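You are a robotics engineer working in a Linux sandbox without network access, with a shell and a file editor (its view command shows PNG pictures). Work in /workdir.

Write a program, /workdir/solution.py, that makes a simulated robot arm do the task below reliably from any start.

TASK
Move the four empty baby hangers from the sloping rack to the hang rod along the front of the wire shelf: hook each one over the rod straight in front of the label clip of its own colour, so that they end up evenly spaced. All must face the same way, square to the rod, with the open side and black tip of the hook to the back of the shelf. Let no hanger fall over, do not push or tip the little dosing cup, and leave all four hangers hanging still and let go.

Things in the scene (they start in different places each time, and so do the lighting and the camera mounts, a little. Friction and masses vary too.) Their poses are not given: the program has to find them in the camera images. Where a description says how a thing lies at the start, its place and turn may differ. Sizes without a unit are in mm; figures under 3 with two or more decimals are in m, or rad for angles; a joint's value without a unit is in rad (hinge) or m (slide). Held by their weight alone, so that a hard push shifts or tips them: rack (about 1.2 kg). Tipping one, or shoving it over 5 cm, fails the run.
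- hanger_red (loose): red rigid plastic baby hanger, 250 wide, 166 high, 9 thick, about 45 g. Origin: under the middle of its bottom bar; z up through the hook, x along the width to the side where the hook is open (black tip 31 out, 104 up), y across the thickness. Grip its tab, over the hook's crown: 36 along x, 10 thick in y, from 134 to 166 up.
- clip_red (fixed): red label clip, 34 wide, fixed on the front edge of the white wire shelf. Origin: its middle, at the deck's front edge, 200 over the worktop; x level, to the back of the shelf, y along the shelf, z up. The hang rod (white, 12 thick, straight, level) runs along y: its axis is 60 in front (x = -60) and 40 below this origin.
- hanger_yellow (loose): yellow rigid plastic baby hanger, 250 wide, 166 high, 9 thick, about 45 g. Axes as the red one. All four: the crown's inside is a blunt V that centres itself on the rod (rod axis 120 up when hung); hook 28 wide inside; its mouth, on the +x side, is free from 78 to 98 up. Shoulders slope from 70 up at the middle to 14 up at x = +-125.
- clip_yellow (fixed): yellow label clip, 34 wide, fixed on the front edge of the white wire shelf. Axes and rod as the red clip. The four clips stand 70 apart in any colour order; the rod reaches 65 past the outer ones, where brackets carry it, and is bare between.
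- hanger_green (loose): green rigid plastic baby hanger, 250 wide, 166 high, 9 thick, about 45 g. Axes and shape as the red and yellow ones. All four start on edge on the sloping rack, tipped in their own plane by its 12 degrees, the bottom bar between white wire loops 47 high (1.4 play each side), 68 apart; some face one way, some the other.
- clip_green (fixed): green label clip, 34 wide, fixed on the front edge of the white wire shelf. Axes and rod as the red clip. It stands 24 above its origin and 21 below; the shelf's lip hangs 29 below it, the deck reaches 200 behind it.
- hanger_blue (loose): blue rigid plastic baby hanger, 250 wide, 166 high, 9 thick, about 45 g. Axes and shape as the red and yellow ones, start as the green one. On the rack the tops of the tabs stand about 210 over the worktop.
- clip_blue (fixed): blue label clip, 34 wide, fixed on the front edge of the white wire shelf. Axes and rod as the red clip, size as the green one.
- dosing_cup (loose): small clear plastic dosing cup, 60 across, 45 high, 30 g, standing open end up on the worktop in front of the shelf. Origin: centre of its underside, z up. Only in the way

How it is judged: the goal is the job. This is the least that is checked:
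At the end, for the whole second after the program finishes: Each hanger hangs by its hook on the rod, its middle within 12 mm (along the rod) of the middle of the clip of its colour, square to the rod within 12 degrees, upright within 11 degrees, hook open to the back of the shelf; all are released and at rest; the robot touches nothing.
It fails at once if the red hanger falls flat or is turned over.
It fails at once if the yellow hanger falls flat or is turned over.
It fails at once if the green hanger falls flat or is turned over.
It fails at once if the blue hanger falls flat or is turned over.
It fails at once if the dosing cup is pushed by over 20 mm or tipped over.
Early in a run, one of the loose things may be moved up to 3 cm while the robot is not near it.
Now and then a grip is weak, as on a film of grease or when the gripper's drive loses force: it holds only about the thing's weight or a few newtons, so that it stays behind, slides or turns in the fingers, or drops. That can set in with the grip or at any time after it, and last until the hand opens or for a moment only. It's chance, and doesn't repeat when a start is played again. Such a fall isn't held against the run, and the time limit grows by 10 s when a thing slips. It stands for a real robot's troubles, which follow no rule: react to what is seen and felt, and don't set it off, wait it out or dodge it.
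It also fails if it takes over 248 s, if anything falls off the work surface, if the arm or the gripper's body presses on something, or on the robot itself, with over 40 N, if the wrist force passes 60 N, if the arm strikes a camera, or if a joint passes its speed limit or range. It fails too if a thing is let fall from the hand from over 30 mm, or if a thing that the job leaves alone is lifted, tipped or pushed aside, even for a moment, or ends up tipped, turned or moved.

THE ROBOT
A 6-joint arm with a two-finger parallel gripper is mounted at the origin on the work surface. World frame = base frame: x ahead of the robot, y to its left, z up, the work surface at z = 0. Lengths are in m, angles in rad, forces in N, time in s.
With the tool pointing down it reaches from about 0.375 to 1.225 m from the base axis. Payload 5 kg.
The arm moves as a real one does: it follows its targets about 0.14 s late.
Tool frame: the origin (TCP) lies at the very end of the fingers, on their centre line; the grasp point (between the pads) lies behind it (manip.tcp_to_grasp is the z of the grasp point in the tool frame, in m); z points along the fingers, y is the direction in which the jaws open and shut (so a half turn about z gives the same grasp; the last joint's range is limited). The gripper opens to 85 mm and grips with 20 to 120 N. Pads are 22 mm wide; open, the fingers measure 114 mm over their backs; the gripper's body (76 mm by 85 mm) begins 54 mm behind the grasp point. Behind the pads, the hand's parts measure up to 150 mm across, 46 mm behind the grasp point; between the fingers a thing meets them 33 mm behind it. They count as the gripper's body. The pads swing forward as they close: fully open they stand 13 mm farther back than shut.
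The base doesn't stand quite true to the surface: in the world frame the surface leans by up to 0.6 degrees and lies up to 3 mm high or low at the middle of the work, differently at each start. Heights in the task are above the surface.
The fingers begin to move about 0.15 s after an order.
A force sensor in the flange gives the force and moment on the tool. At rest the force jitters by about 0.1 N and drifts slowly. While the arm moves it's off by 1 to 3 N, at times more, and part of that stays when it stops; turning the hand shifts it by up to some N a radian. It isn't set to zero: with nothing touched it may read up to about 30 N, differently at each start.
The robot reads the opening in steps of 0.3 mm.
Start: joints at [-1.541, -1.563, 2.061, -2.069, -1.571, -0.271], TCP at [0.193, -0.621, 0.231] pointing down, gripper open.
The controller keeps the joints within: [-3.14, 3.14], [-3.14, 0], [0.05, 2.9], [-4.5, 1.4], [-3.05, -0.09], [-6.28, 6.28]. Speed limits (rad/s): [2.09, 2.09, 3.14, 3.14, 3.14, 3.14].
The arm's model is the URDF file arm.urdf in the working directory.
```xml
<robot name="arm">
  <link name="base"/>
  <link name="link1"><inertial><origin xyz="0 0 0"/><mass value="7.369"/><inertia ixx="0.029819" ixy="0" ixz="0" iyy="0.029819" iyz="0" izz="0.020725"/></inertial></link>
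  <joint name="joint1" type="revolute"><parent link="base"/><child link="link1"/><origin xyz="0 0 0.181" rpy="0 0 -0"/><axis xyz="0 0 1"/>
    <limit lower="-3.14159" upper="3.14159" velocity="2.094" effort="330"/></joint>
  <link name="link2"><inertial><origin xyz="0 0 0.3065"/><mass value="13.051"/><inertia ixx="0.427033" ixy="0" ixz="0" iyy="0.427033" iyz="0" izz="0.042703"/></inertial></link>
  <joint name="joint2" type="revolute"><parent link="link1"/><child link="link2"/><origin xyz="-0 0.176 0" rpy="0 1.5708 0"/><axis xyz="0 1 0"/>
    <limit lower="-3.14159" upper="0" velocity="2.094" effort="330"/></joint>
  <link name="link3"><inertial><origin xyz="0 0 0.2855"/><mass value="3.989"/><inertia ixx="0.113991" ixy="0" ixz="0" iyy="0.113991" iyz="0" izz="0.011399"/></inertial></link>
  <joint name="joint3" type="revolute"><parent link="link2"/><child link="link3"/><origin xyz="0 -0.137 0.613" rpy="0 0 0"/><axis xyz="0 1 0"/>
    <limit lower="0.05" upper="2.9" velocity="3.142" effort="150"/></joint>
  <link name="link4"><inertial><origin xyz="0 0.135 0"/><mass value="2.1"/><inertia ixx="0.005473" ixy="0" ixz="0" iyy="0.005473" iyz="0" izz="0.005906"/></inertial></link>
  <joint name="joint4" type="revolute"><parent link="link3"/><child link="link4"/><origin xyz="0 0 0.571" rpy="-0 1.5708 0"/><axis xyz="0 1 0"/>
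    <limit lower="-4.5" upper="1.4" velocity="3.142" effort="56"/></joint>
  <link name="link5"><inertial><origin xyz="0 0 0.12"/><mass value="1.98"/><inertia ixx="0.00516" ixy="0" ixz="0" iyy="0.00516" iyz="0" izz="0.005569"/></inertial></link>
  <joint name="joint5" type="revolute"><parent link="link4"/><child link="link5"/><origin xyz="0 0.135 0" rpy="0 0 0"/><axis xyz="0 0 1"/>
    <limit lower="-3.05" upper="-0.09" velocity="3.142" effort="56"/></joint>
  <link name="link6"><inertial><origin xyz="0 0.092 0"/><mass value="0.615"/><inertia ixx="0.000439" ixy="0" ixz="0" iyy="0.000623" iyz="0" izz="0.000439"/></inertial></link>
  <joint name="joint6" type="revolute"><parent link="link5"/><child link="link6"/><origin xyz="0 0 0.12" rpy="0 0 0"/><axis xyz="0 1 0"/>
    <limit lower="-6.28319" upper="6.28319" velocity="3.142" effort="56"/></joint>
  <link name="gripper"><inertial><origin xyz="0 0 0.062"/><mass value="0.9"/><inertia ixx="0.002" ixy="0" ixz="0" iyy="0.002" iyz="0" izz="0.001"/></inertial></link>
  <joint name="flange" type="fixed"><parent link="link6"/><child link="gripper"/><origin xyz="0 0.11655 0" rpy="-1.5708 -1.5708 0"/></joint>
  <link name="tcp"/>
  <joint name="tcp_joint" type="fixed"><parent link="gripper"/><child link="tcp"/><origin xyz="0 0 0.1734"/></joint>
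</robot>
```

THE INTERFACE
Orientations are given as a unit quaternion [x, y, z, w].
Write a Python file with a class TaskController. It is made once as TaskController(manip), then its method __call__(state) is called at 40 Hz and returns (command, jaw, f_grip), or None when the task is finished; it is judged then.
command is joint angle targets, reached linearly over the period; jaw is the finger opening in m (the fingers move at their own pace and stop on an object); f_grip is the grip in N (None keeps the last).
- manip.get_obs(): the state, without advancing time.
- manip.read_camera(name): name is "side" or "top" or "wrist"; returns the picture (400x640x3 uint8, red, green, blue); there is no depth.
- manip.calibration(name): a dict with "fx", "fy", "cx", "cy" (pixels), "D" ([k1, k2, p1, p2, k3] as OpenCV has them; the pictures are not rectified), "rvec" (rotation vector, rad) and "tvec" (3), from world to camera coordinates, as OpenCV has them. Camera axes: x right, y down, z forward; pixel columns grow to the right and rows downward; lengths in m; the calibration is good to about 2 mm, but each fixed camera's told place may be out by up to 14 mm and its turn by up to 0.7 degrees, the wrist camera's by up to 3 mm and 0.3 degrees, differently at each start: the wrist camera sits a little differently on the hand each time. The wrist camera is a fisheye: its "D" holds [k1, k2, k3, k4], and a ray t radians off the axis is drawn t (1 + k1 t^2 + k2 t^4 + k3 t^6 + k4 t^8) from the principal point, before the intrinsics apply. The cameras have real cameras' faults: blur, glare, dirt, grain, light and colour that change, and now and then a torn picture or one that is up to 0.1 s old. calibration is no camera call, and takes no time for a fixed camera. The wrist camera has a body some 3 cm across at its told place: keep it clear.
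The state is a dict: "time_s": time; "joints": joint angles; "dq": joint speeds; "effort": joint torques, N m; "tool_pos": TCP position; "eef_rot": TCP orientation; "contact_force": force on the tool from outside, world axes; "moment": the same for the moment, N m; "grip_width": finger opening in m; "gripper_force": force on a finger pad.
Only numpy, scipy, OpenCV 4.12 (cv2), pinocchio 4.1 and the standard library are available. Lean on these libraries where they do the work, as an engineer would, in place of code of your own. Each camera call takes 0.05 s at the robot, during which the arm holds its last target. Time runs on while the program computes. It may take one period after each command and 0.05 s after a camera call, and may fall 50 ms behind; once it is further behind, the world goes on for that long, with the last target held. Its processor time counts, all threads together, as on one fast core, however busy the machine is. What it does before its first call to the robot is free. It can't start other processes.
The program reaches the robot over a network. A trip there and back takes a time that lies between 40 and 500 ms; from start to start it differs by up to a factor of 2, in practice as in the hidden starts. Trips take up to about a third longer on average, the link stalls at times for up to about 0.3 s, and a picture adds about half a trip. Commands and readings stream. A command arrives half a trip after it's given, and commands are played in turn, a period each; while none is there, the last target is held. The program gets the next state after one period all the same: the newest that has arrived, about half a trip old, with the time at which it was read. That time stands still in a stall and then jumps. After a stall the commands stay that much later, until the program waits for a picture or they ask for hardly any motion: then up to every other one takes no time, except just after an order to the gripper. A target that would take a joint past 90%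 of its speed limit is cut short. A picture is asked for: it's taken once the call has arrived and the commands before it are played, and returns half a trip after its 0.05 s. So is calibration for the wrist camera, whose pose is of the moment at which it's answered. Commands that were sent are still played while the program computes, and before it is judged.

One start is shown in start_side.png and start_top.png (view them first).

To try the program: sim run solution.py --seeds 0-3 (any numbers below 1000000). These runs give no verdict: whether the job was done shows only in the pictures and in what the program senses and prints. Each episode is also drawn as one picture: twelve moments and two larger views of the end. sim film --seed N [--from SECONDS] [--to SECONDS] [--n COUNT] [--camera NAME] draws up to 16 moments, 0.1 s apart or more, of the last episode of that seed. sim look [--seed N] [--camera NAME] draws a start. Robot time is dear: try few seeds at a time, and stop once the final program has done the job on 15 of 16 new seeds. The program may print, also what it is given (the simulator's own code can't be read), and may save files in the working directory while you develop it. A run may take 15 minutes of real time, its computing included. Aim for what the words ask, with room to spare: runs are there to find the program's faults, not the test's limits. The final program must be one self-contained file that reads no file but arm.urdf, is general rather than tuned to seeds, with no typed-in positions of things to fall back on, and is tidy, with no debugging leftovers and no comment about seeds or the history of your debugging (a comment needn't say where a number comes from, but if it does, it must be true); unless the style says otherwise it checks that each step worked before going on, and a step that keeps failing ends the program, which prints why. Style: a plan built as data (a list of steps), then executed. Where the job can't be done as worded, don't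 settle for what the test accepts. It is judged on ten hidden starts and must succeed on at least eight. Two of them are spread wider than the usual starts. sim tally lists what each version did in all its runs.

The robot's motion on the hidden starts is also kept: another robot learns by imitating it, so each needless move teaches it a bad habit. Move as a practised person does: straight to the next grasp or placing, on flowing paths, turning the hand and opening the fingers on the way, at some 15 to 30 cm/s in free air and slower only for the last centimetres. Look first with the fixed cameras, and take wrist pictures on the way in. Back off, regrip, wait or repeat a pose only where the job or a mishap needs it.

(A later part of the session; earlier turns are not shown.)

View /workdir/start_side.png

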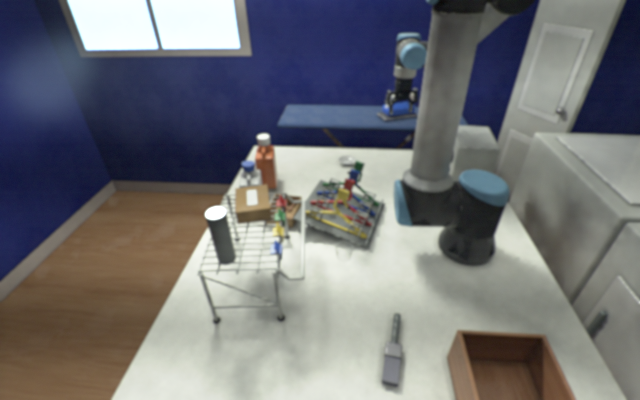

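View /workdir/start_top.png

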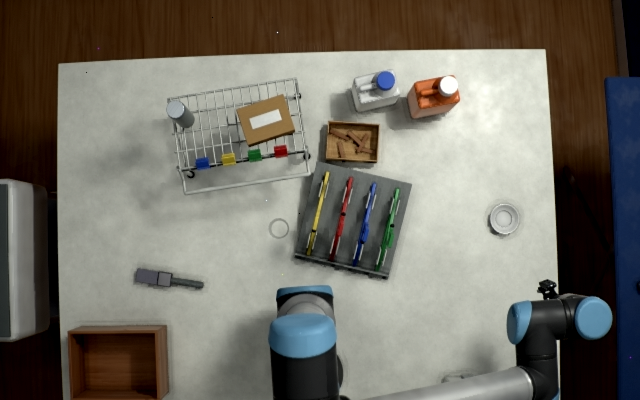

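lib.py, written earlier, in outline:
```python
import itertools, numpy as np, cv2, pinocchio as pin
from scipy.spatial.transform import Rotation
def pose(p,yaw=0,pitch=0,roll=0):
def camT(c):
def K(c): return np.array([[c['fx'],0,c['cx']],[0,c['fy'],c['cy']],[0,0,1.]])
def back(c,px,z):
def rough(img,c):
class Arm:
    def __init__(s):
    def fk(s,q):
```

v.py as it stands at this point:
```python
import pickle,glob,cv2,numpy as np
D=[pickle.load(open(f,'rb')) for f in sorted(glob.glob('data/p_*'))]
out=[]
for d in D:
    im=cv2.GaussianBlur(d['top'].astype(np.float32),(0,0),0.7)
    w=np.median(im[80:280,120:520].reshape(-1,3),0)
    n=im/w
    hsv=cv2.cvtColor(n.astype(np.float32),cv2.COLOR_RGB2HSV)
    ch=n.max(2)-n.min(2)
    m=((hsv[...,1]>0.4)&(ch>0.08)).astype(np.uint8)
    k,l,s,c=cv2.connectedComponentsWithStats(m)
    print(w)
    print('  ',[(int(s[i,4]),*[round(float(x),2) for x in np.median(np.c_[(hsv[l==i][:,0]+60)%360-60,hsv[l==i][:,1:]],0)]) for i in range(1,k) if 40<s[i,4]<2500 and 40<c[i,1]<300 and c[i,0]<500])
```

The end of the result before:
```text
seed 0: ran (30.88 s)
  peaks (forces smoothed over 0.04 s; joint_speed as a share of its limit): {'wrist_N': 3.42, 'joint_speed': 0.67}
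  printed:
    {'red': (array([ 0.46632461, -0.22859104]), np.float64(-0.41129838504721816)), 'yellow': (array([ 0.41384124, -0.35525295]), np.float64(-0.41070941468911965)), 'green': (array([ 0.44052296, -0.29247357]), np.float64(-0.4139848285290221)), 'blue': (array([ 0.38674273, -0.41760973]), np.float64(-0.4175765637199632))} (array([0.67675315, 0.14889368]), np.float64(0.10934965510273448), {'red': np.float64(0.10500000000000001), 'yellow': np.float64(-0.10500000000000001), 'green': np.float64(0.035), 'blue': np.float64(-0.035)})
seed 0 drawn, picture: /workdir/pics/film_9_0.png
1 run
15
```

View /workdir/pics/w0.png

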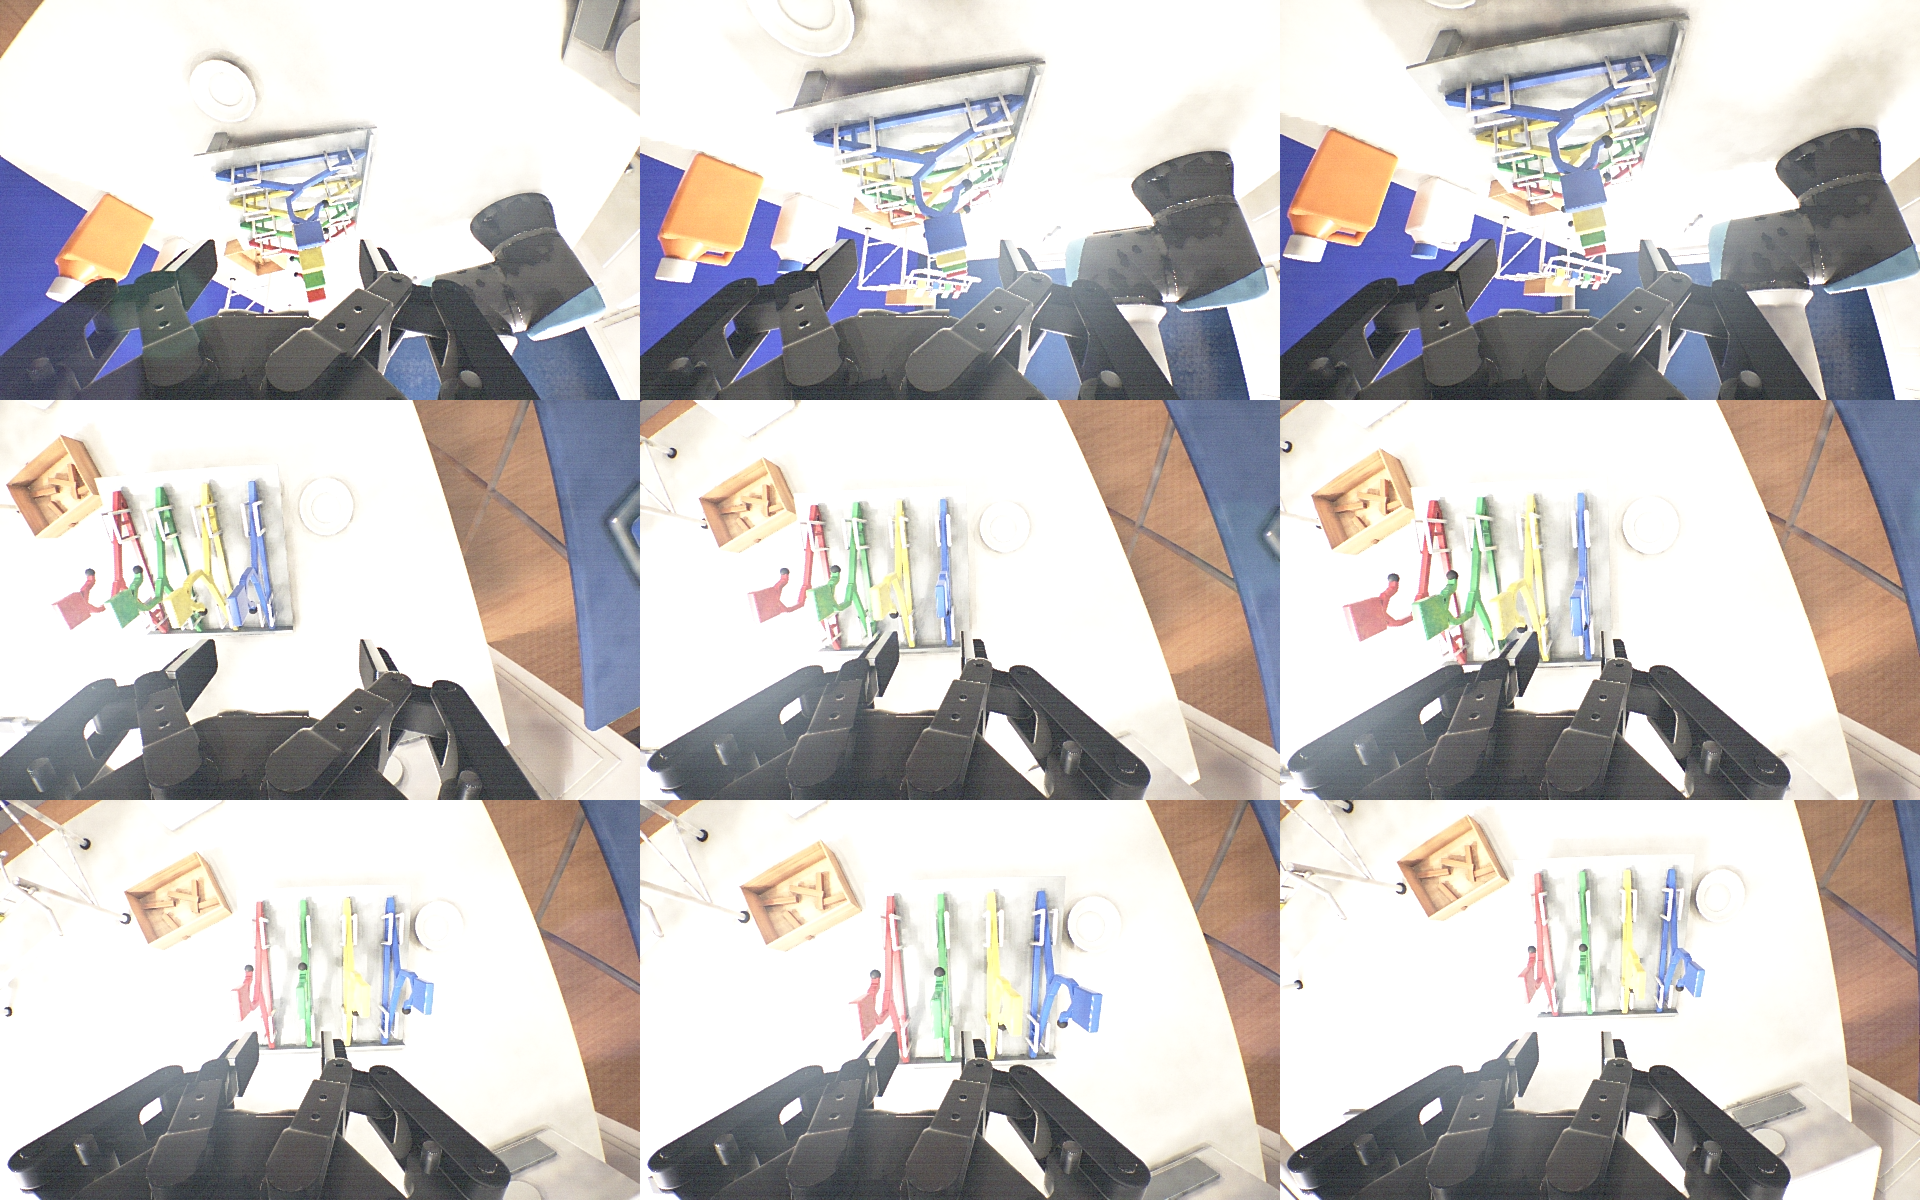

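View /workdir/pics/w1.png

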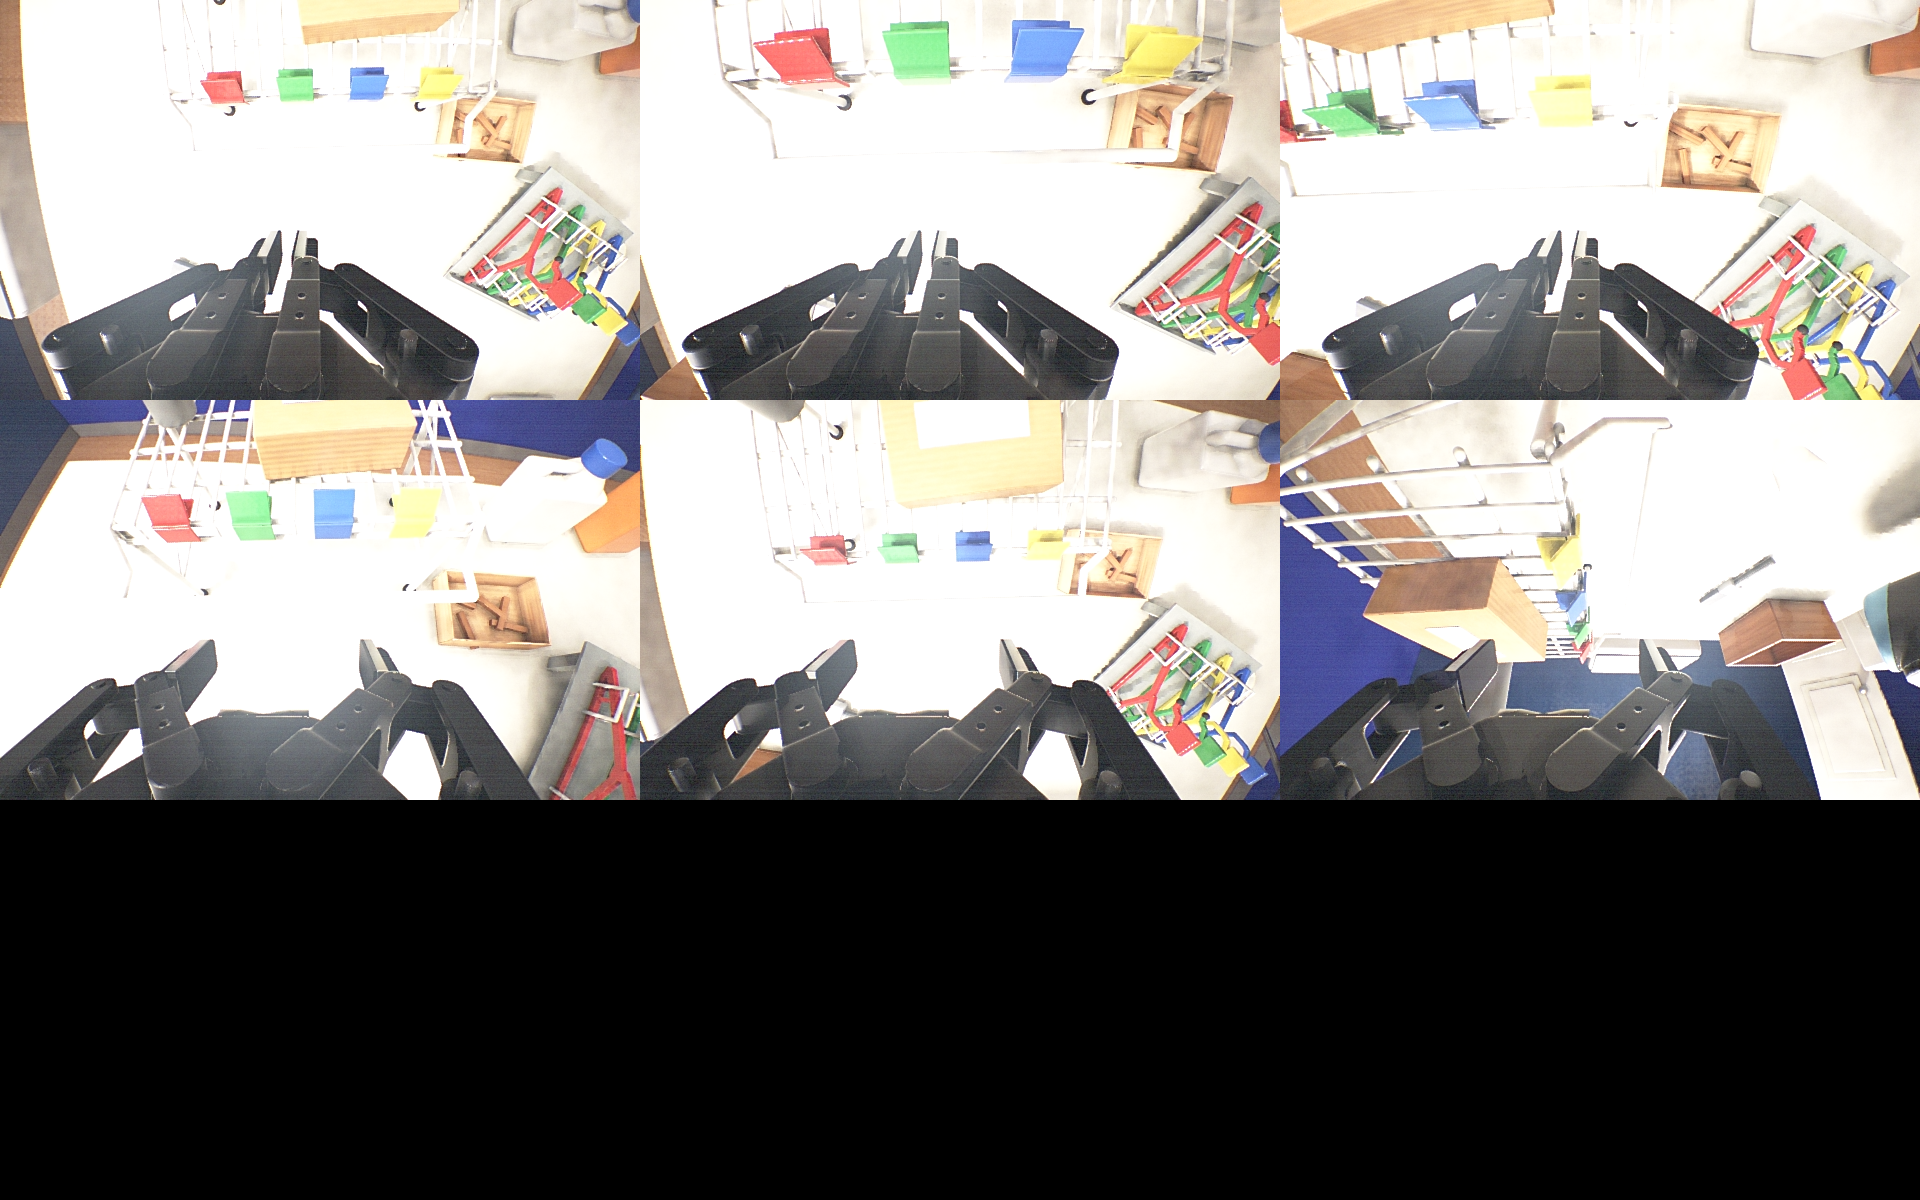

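```bash
cd /workdir; cat > v.py <<'E'
from lib import *
import pickle,glob
from scipy.optimize import least_squares
top,c,log=pickle.load(open(sorted(glob.glob('/workdir/data/q_*'))[0],'rb'))
z=lambda im,x,y,w,h,f:cv2.resize(im[y:y+h,x:x+w,::-1],None,fx=f,fy=f,interpolation=cv2.INTER_CUBIC)
cv2.imwrite('pics/z.png',np.vstack([np.hstack([z(log[2][0],160,70,240,200,4),z(log[3][0],160,40,240,200,4)]),np.hstack([z(log[15][0],230,100,120,100,8),z(log[11][0],100,10,240,100,4).repeat(1,0) if 0 else np.vstack([z(log[11][0],100,10,240,100,4),z(log[13][0],130,70,240,100,4)])])]))
a=Arm();np.set_printoptions(precision=5,suppress=True)
for im,cal,st,q in log:
    T=a.fk(st['joints']);X=np.linalg.inv(T)@camT(cal);print(X[:3,3],pin.log3(X[:3,:3]),(T[:3,3]-st['tool_pos'])*1e3,(a.fk(q)[:3,3]-T[:3,3])*1e3)
E
python3 v.py
```

View /workdir/pics/z.png

```text
[ 0.06653  0.0202  -0.14239] [-0.20788 -0.2084   1.5614 ] [-0.00063  0.00069 -0.00274] [0. 0. 0.]
[ 0.06651  0.02022 -0.14241] [-0.20781 -0.20843  1.56136] [-0.00067  0.00103 -0.00189] [-0.01358 -0.03927  0.03022]
[ 0.06651  0.02021 -0.14234] [-0.20794 -0.20842  1.56132] [-0.00068  0.00113 -0.00142] [-0.00069  0.01655 -0.00931]
[ 0.06652  0.02023 -0.14235] [-0.20793 -0.20848  1.56134] [-0.00069  0.00102 -0.00136] [-0.01192  0.00389 -0.00668]
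[ 0.06651  0.02021 -0.14234] [-0.20791 -0.20847  1.56129] [-0.00045  0.00001 -0.00249] [-0.00183  0.00292 -0.01641]
[ 0.06651  0.02018 -0.14233] [-0.20789 -0.20849  1.56128] [-0.0004  -0.00006 -0.00232] [ 0.01289  0.02988 -0.02151]
[ 0.0665   0.02022 -0.14234] [-0.20792 -0.20845  1.56142] [-0.00046  0.00011 -0.00236] [-0.00648 -0.00766 -0.01402]
[ 0.06651  0.02021 -0.14237] [-0.20793 -0.20842  1.56136] [-0.00052 -0.00012 -0.0022 ] [0.00156 0.00104 0.00912]
[ 0.06653  0.02024 -0.14238] [-0.20793 -0.20839  1.56141] [-0.00062  0.00003 -0.00224] [ 0.00385 -0.04106  0.02412]
[ 0.0665   0.02018 -0.14232] [-0.20793 -0.20849  1.56132] [-0.00055 -0.00016 -0.00212] [ 0.00381  0.03266 -0.0348 ]
[ 0.06652  0.02023 -0.14235] [-0.20791 -0.20845  1.56138] [-0.00048 -0.00063 -0.00247] [ 0.01262 -0.01169 -0.00893]
[ 0.06651  0.02018 -0.14234] [-0.20792 -0.20844  1.56126] [-0.00085 -0.00063 -0.00247] [-0.00794  0.02671 -0.02042]
[ 0.06653  0.02024 -0.14238] [-0.20791 -0.20841  1.56124] [-0.00083 -0.00042 -0.00255] [ 0.02356 -0.03033  0.01847]
[ 0.06648  0.02018 -0.14239] [-0.20765 -0.20808  1.56139] [-0.00042 -0.00056 -0.0029 ] [0.01496 0.02804 0.02281]
[ 0.06651  0.0202  -0.14235] [-0.20798 -0.20848  1.56132] [-0.00056 -0.0006  -0.00268] [-0.00608  0.00304 -0.00056]
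[ 0.06652  0.02021 -0.14233] [-0.20796 -0.20855  1.56149] [-0.0012   0.00021 -0.00212] [ 0.01018  0.01234 -0.02003]
```

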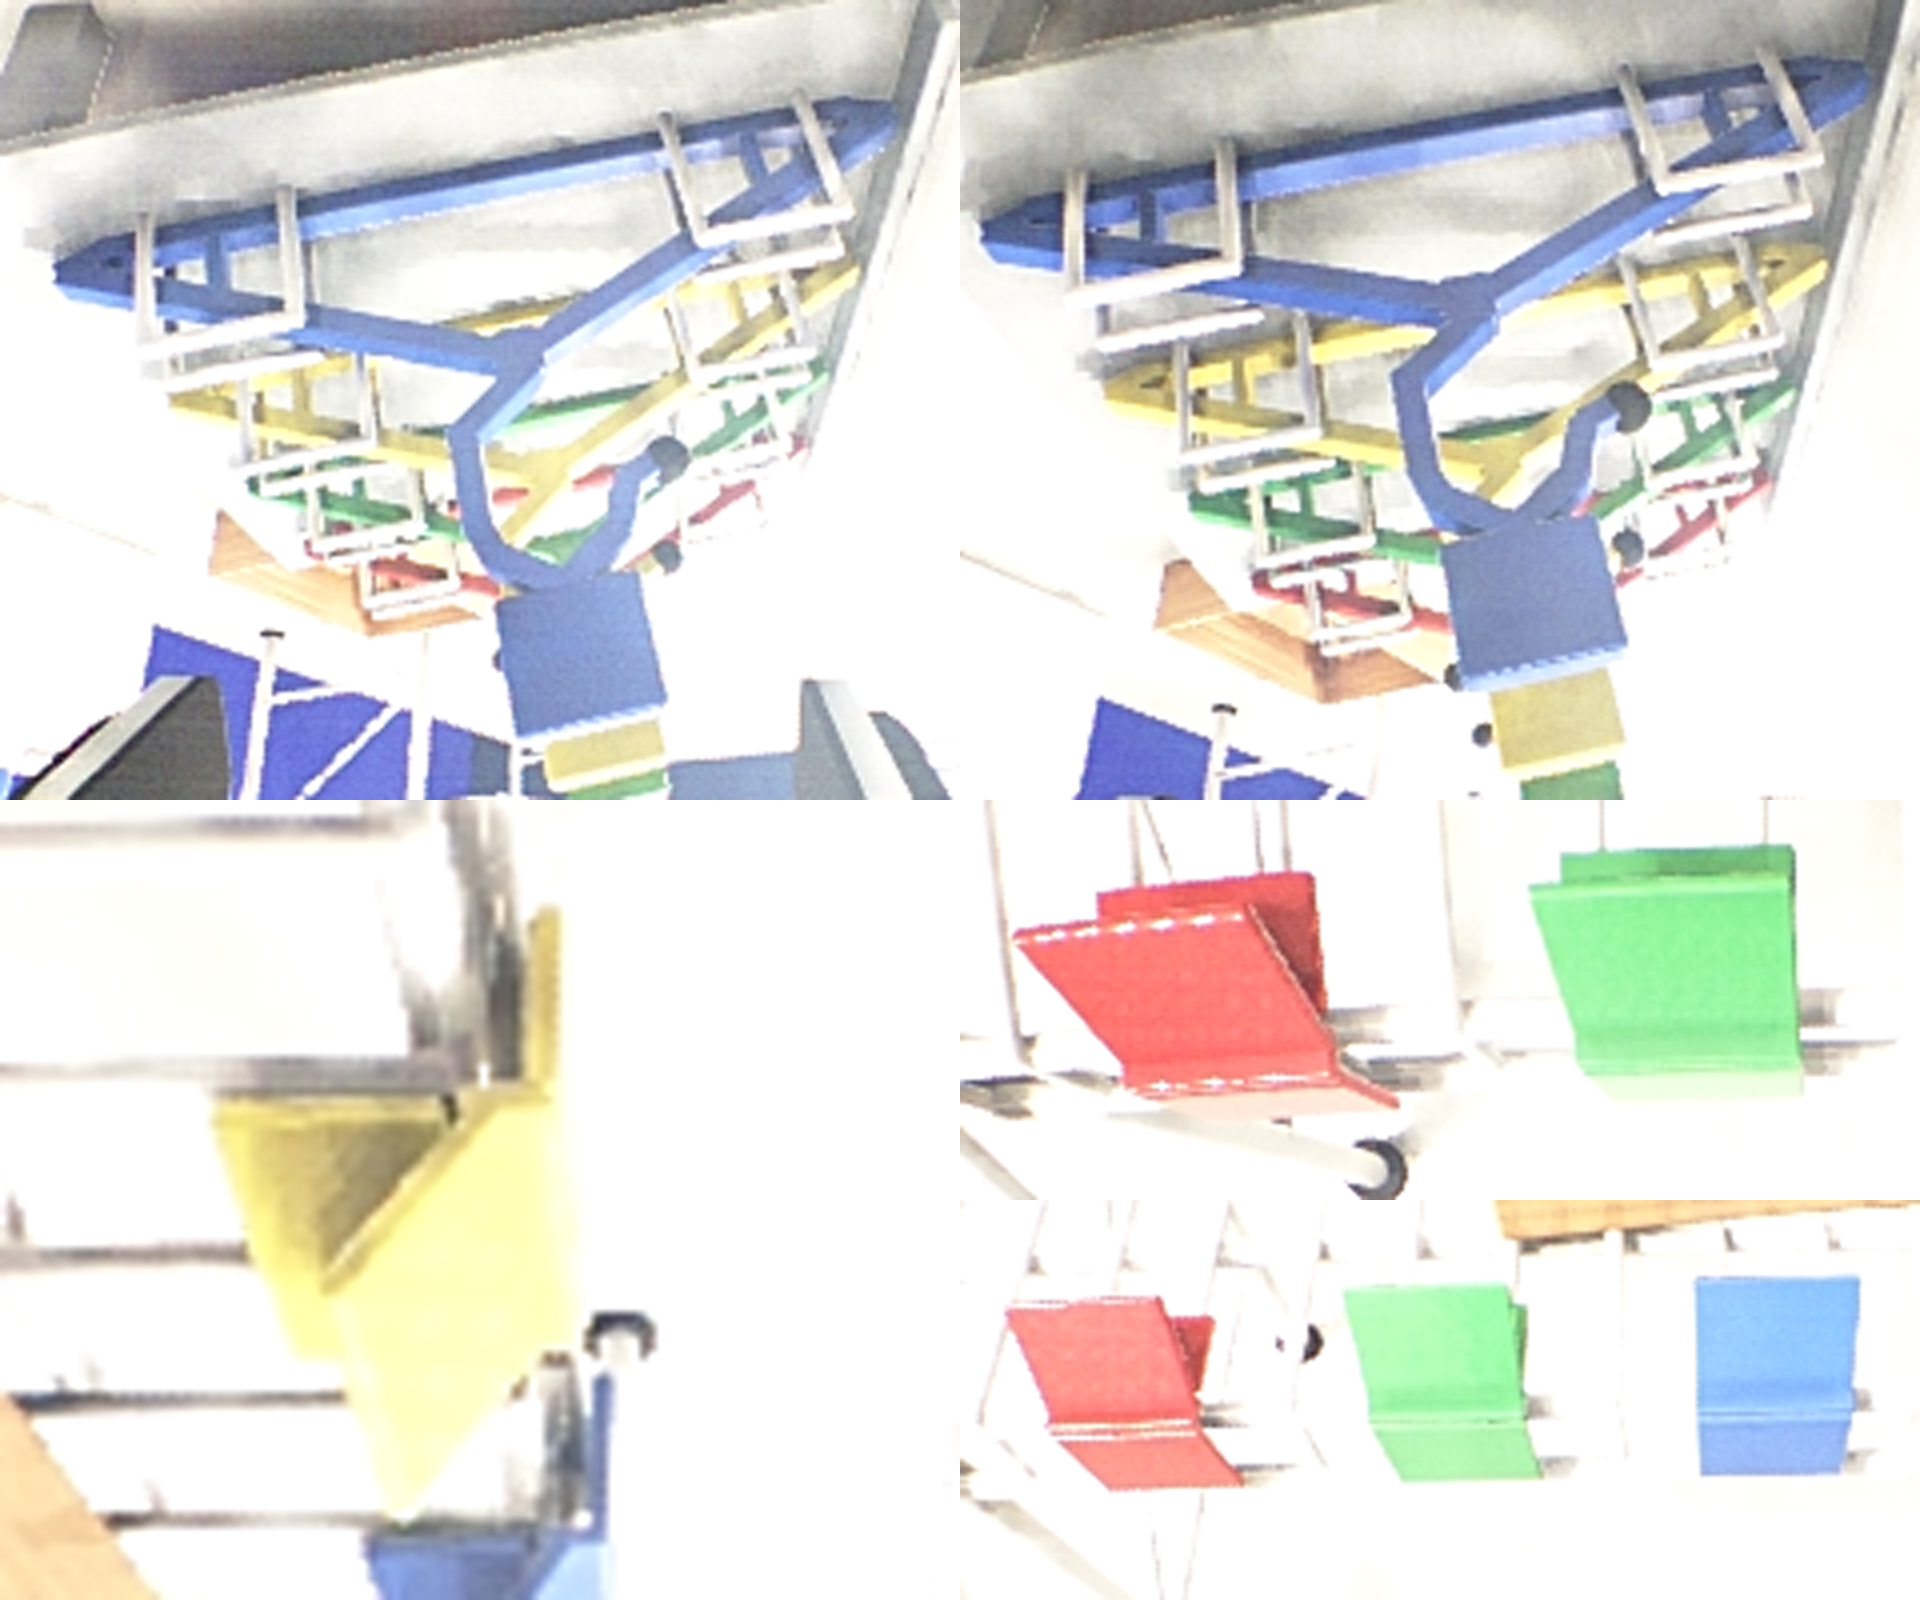

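```bash
cd /workdir; cat > vis.py <<'E'
from lib import *
def apply(T,P): return P@T[:3,:3].T+T[:3,3]
def twist(x):
    T=np.eye(4);T[:3,:3]=cv2.Rodrigues(np.asarray(x[3:6],float))[0];T[:3,3]=x[:3];return T
class View:
    def __init__(s,img,cal,T):
        s.img=img;s.cal=cal;s.T=T;s.fish=len(cal['D'])==4
        im=cv2.GaussianBlur(img.astype(np.float32),(0,0),0.6)
        a=im[40:280:4,120:520:4].reshape(-1,3)
        g=a[np.ptp(a,axis=1)<.3*a.max(1)]
        w=np.median(g,0)
        hsv=cv2.cvtColor(im/w,cv2.COLOR_RGB2HSV)
        s.hue,s.sat,s.val=cv2.split(hsv);s.maps={}
    def tint(s,k):
        if k not in s.maps:
            if k=='dark': s.maps[k]=np.clip(1-s.val,0,1)
            else:
                h,w=HUES[k]
                d=np.abs((s.hue-h+180)%360-180)
                s.maps[k]=np.clip((w+4-d)/8,0,1)*s.sat*np.clip(s.val/.2,0,1)
        return s.maps[k]
    def project(s,P):
        C=(P-s.T[:3,3])@s.T[:3,:3];c=s.cal;D=c['D']
        r=np.hypot(C[...,0],C[...,1])+1e-12
        if s.fish:
            t=np.arctan2(r,C[...,2]);t2=t*t;k=t*(1+t2*(D[0]+t2*(D[1]+t2*(D[2]+t2*D[3]))))/r
        else:
            t2=(r/C[...,2])**2;k=(1+t2*(D[0]+t2*(D[1]+t2*D[4])))/C[...,2]
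        return np.stack([c['fx']*k*C[...,0]+c['cx'],c['fy']*k*C[...,1]+c['cy']],-1)
def sample(m,uv):
    return cv2.remap(m,np.ascontiguousarray(uv,np.float32),None,cv2.INTER_LINEAR)
class Shape:
    def __init__(s,bars):
        b=np.array(bars,float)/1000
        d=b[:,2:4]-b[:,:2];L=np.linalg.norm(d,axis=1);d/=L[:,None];z=np.zeros(len(b))
        s.c=np.c_[(b[:,0]+b[:,2])/2,b[:,6],(b[:,1]+b[:,3])/2]
        s.A=np.stack([np.c_[d[:,0],z,d[:,1]],np.c_[z,z+1,z],np.c_[-d[:,1],z,d[:,0]]],1)
        s.h=np.c_[L,b[:,5],b[:,4]]/2
    def hits(s,eye,P):
        o=np.einsum('bij,bj->bi',s.A,eye-s.c);d=((P-eye)@s.A.reshape(-1,3).T).reshape(len(P),-1,3)+1e-12
        a,b=(-s.h-o)/d,(s.h-o)/d
        return np.minimum(a,b).max(2)<np.maximum(a,b).min(2)
    def edges(s,eye,step):
        out=[]
        for n,(c,A,h) in enumerate(zip(s.c,s.A,s.h)):
            o=A@(eye-c)
            for i in range(3):
                j,k=(i+1)%3,(i+2)%3
                for a,b in itertools.product((-1,1),repeat=2):
                    if (a*o[j]>h[j])!=(b*o[k]>h[k]):
                        m=max(1,int(2*h[i]/step))
                        for u in (np.arange(m)+.5)/m*2-1: out.append((n,i,j,k,u,a,b))
        return np.array(out)
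    def pts(s,E):
        n,i,j,k=E[:,:4].astype(int).T
        off=s.A[n,j]*(s.h[n,j]*E[:,5])[:,None]+s.A[n,k]*(s.h[n,k]*E[:,6])[:,None]
        return s.c[n]+s.A[n,i]*(s.h[n,i]*E[:,4])[:,None]+off,s.A[n,i],off
def match(v,sh,T,k,R,step=.003):
    eye=apply(np.linalg.inv(T),v.T[:3,3]);E=sh.edges(eye,step);P,D,off=sh.pts(E)
    N=np.cross(D,P-eye);N*=np.sign((N*off).sum(1))[:,None]/np.linalg.norm(N,axis=1)[:,None]
    px=np.linalg.norm(P-eye,axis=1)[:,None]/v.cal['fx']
    ok=~sh.hits(eye,P+N*px*.3).any(1)&~sh.hits(eye,P+N*px*2).any(1)
    E,P,D,N=E[ok],P[ok],D[ok],N[ok]
    u=v.project(apply(T,P));t=v.project(apply(T,P+D*1e-3))-u;n=v.project(apply(T,P+N*1e-3))-u
    t/=np.linalg.norm(t,axis=1)[:,None];n-=t*(n*t).sum(1)[:,None];n/=np.linalg.norm(n,axis=1)[:,None]
    r=np.arange(-R-2,R+2.01,.5)
    pr=sample(v.tint(k),u[:,None]+n[:,None]*r[:,None])
    hi=np.maximum(pr[:,:-7],pr[:,1:-6]);lo=np.minimum(pr[:,7:],pr[:,6:-1]);mid=(hi+lo)/2
    a,b=pr[:,3:-4],pr[:,4:-3]
    good=(a>=mid)&(b<mid)&(hi-lo>.15)&(lo<.5*hi)
    pos=r[3:-4]+.5*(a-mid)/np.maximum(a-b,1e-6)
    cost=np.where(good,abs(pos),99);j=cost.argmin(1);i=np.arange(len(j));f=cost[i,j]<99
    return E[f],P[f],(u+n*pos[i,j][:,None])[f],n[f],u
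def hbars(p):
    g=lambda k:p[k]
    B=[(-p['bx'],p['bw']/2,p['bx'],p['bw']/2,p['bw'],9,0),(0,134,0,166,36,10,0)]
    for s in(-1,1):
        B+=[(s*p['s0x'],p['s0z'],s*p['s1x'],p['s1z'],p['sw'],9,0),(s*p['e0x'],p['e0z'],s*p['e1x'],p['e1z'],p['ew'],9,0),(s*p['rx'],5,s*p['rx'],p['rz'],p['rw'],p['rt'],0)]
    B+=[(0,p['h0'],0,p['h1'],p['hw'],9,0)]
    pts=[(p['k%dx'%i],p['k%dz'%i]) for i in range(8)]
    for a,b in zip(pts,pts[1:]):
        a,b=np.array(a),np.array(b);d=(b-a)/np.linalg.norm(b-a)*p['ext']
        B.append((*(a-d),*(b+d),p['kw'],9,0))
    return B
HP=dict(bx=112,bw=7,s0x=0,s0z=66,s1x=123,s1z=11,sw=8,e0x=110,e0z=3.5,e1x=124,e1z=11,ew=7,rx=82,rz=28,rw=4,rt=6,h0=58,h1=72,hw=16,kw=7,ext=1.5,
 k0x=0,k0z=70,k1x=-17.5,k1z=90,k2x=-17.5,k2z=112,k3x=-11,k3z=124,k4x=0,k4z=131,k5x=11,k5z=124,k6x=18,k6z=109,k7x=28,k7z=105)
E
cat > v.py <<'E'
from vis import *
import pickle,glob
from scipy.optimize import least_squares
np.set_printoptions(precision=4,suppress=True)
top,c,log=pickle.load(open(sorted(glob.glob('/workdir/data/q_*'))[0],'rb'))
V=[View(im,cal,camT(cal)) for im,cal,st,q in log]
def tri(obs):
    f=lambda P:np.concatenate([V[i].project(P)-u for i,u in obs]);r=least_squares(f,[.4,-.4,.1]);print(r.x,r.fun);return r.x
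z2=lambda x,y:np.array([160+x/4-.375,70+y/4-.375]);z3=lambda x,y:np.array([160+(x-960)/4-.375,40+y/4-.375])
obs=[((31,0,104),[(2,z2(668,458)),(3,z3(1628,405)),(4,(252,210))]),((-125,0,12),[(2,z2(54,272)),(3,z3(980,228)),(4,(252,82)),(6,(301,93))]),((125,0,12),[(2,z2(895,115)),(3,z3(1865,75)),(6,(308,257))]),
((18,5,166),[(2,z2(665,697)),(3,z3(1625,640))]),((-18,5,166),[(2,z2(515,737)),(3,z3(1460,675))])]
T0=pose([.387,-.418,.045],-.415,-.21)@pose([0,0,0],np.pi)
f=lambda x:np.concatenate([V[i].project(apply(T0@twist(x),np.array(P)/1e3))-u for P,o in obs for i,u in o])
r=least_squares(f,np.zeros(6));print(r.x,r.fun);T=T0@twist(r.x);print(T);np.save('data/Tb.npy',T)
X,Z=np.meshgrid(np.arange(-135,135,1/7),np.arange(172,-8,-1/7))
o=[]
for i in(2,):
    im=cv2.remap(V[i].img,V[i].project(apply(T,np.stack([X,X*0+4.5,Z],-1)/1e3)).astype(np.float32),None,cv2.INTER_CUBIC)[...,::-1].copy()
    for x in range(-130,131,10):cv2.line(im,((x+135)*7,0),((x+135)*7,2000),(0,0,0),1);cv2.putText(im,str(x),((x+135)*7,12),0,.5,(0,0,255))
    for x in range(0,171,10):cv2.line(im,(0,(172-x)*7),(2000,(172-x)*7),(0,0,0),1);cv2.putText(im,str(x),(0,(172-x)*7),0,.5,(0,0,255))
cv2.imwrite('pics/z.png',im)
D=[pickle.load(open(f,'rb')) for f in sorted(glob.glob('data/p_*'))]
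ims=[cv2.resize(d['wrist'][220:310,150:410,::-1],None,fx=3.6,fy=3.6,interpolation=cv2.INTER_CUBIC) for d in D]
cv2.imwrite('pics/z2.png',np.vstack([np.hstack(ims[2*i:2*i+2]) for i in range(4)]))
E
python3 v.py
```

View /workdir/pics/z.png

View /workdir/pics/z2.png

```text
[-0.0038 -0.0011 -0.0063  0.0295  0.0002  0.0191] [-0.7735 -1.4876 -0.3596 -0.6768 -1.4922 -3.6063  0.5374  0.0405  1.3337
  1.0997  1.086  -4.5332  0.994  -3.465   2.5007  0.6174  3.3325  0.7549
 -0.2459  0.5762  1.0119 -0.2071  1.559   0.5272 -0.6681 -1.71    0.5154
  0.4253]
[[-0.9026 -0.3915 -0.1792  0.392 ]
 [ 0.3768 -0.9196  0.1112 -0.419 ]
 [-0.2083  0.0328  0.9775  0.0396]
 [ 0.      0.      0.      1.    ]]
```

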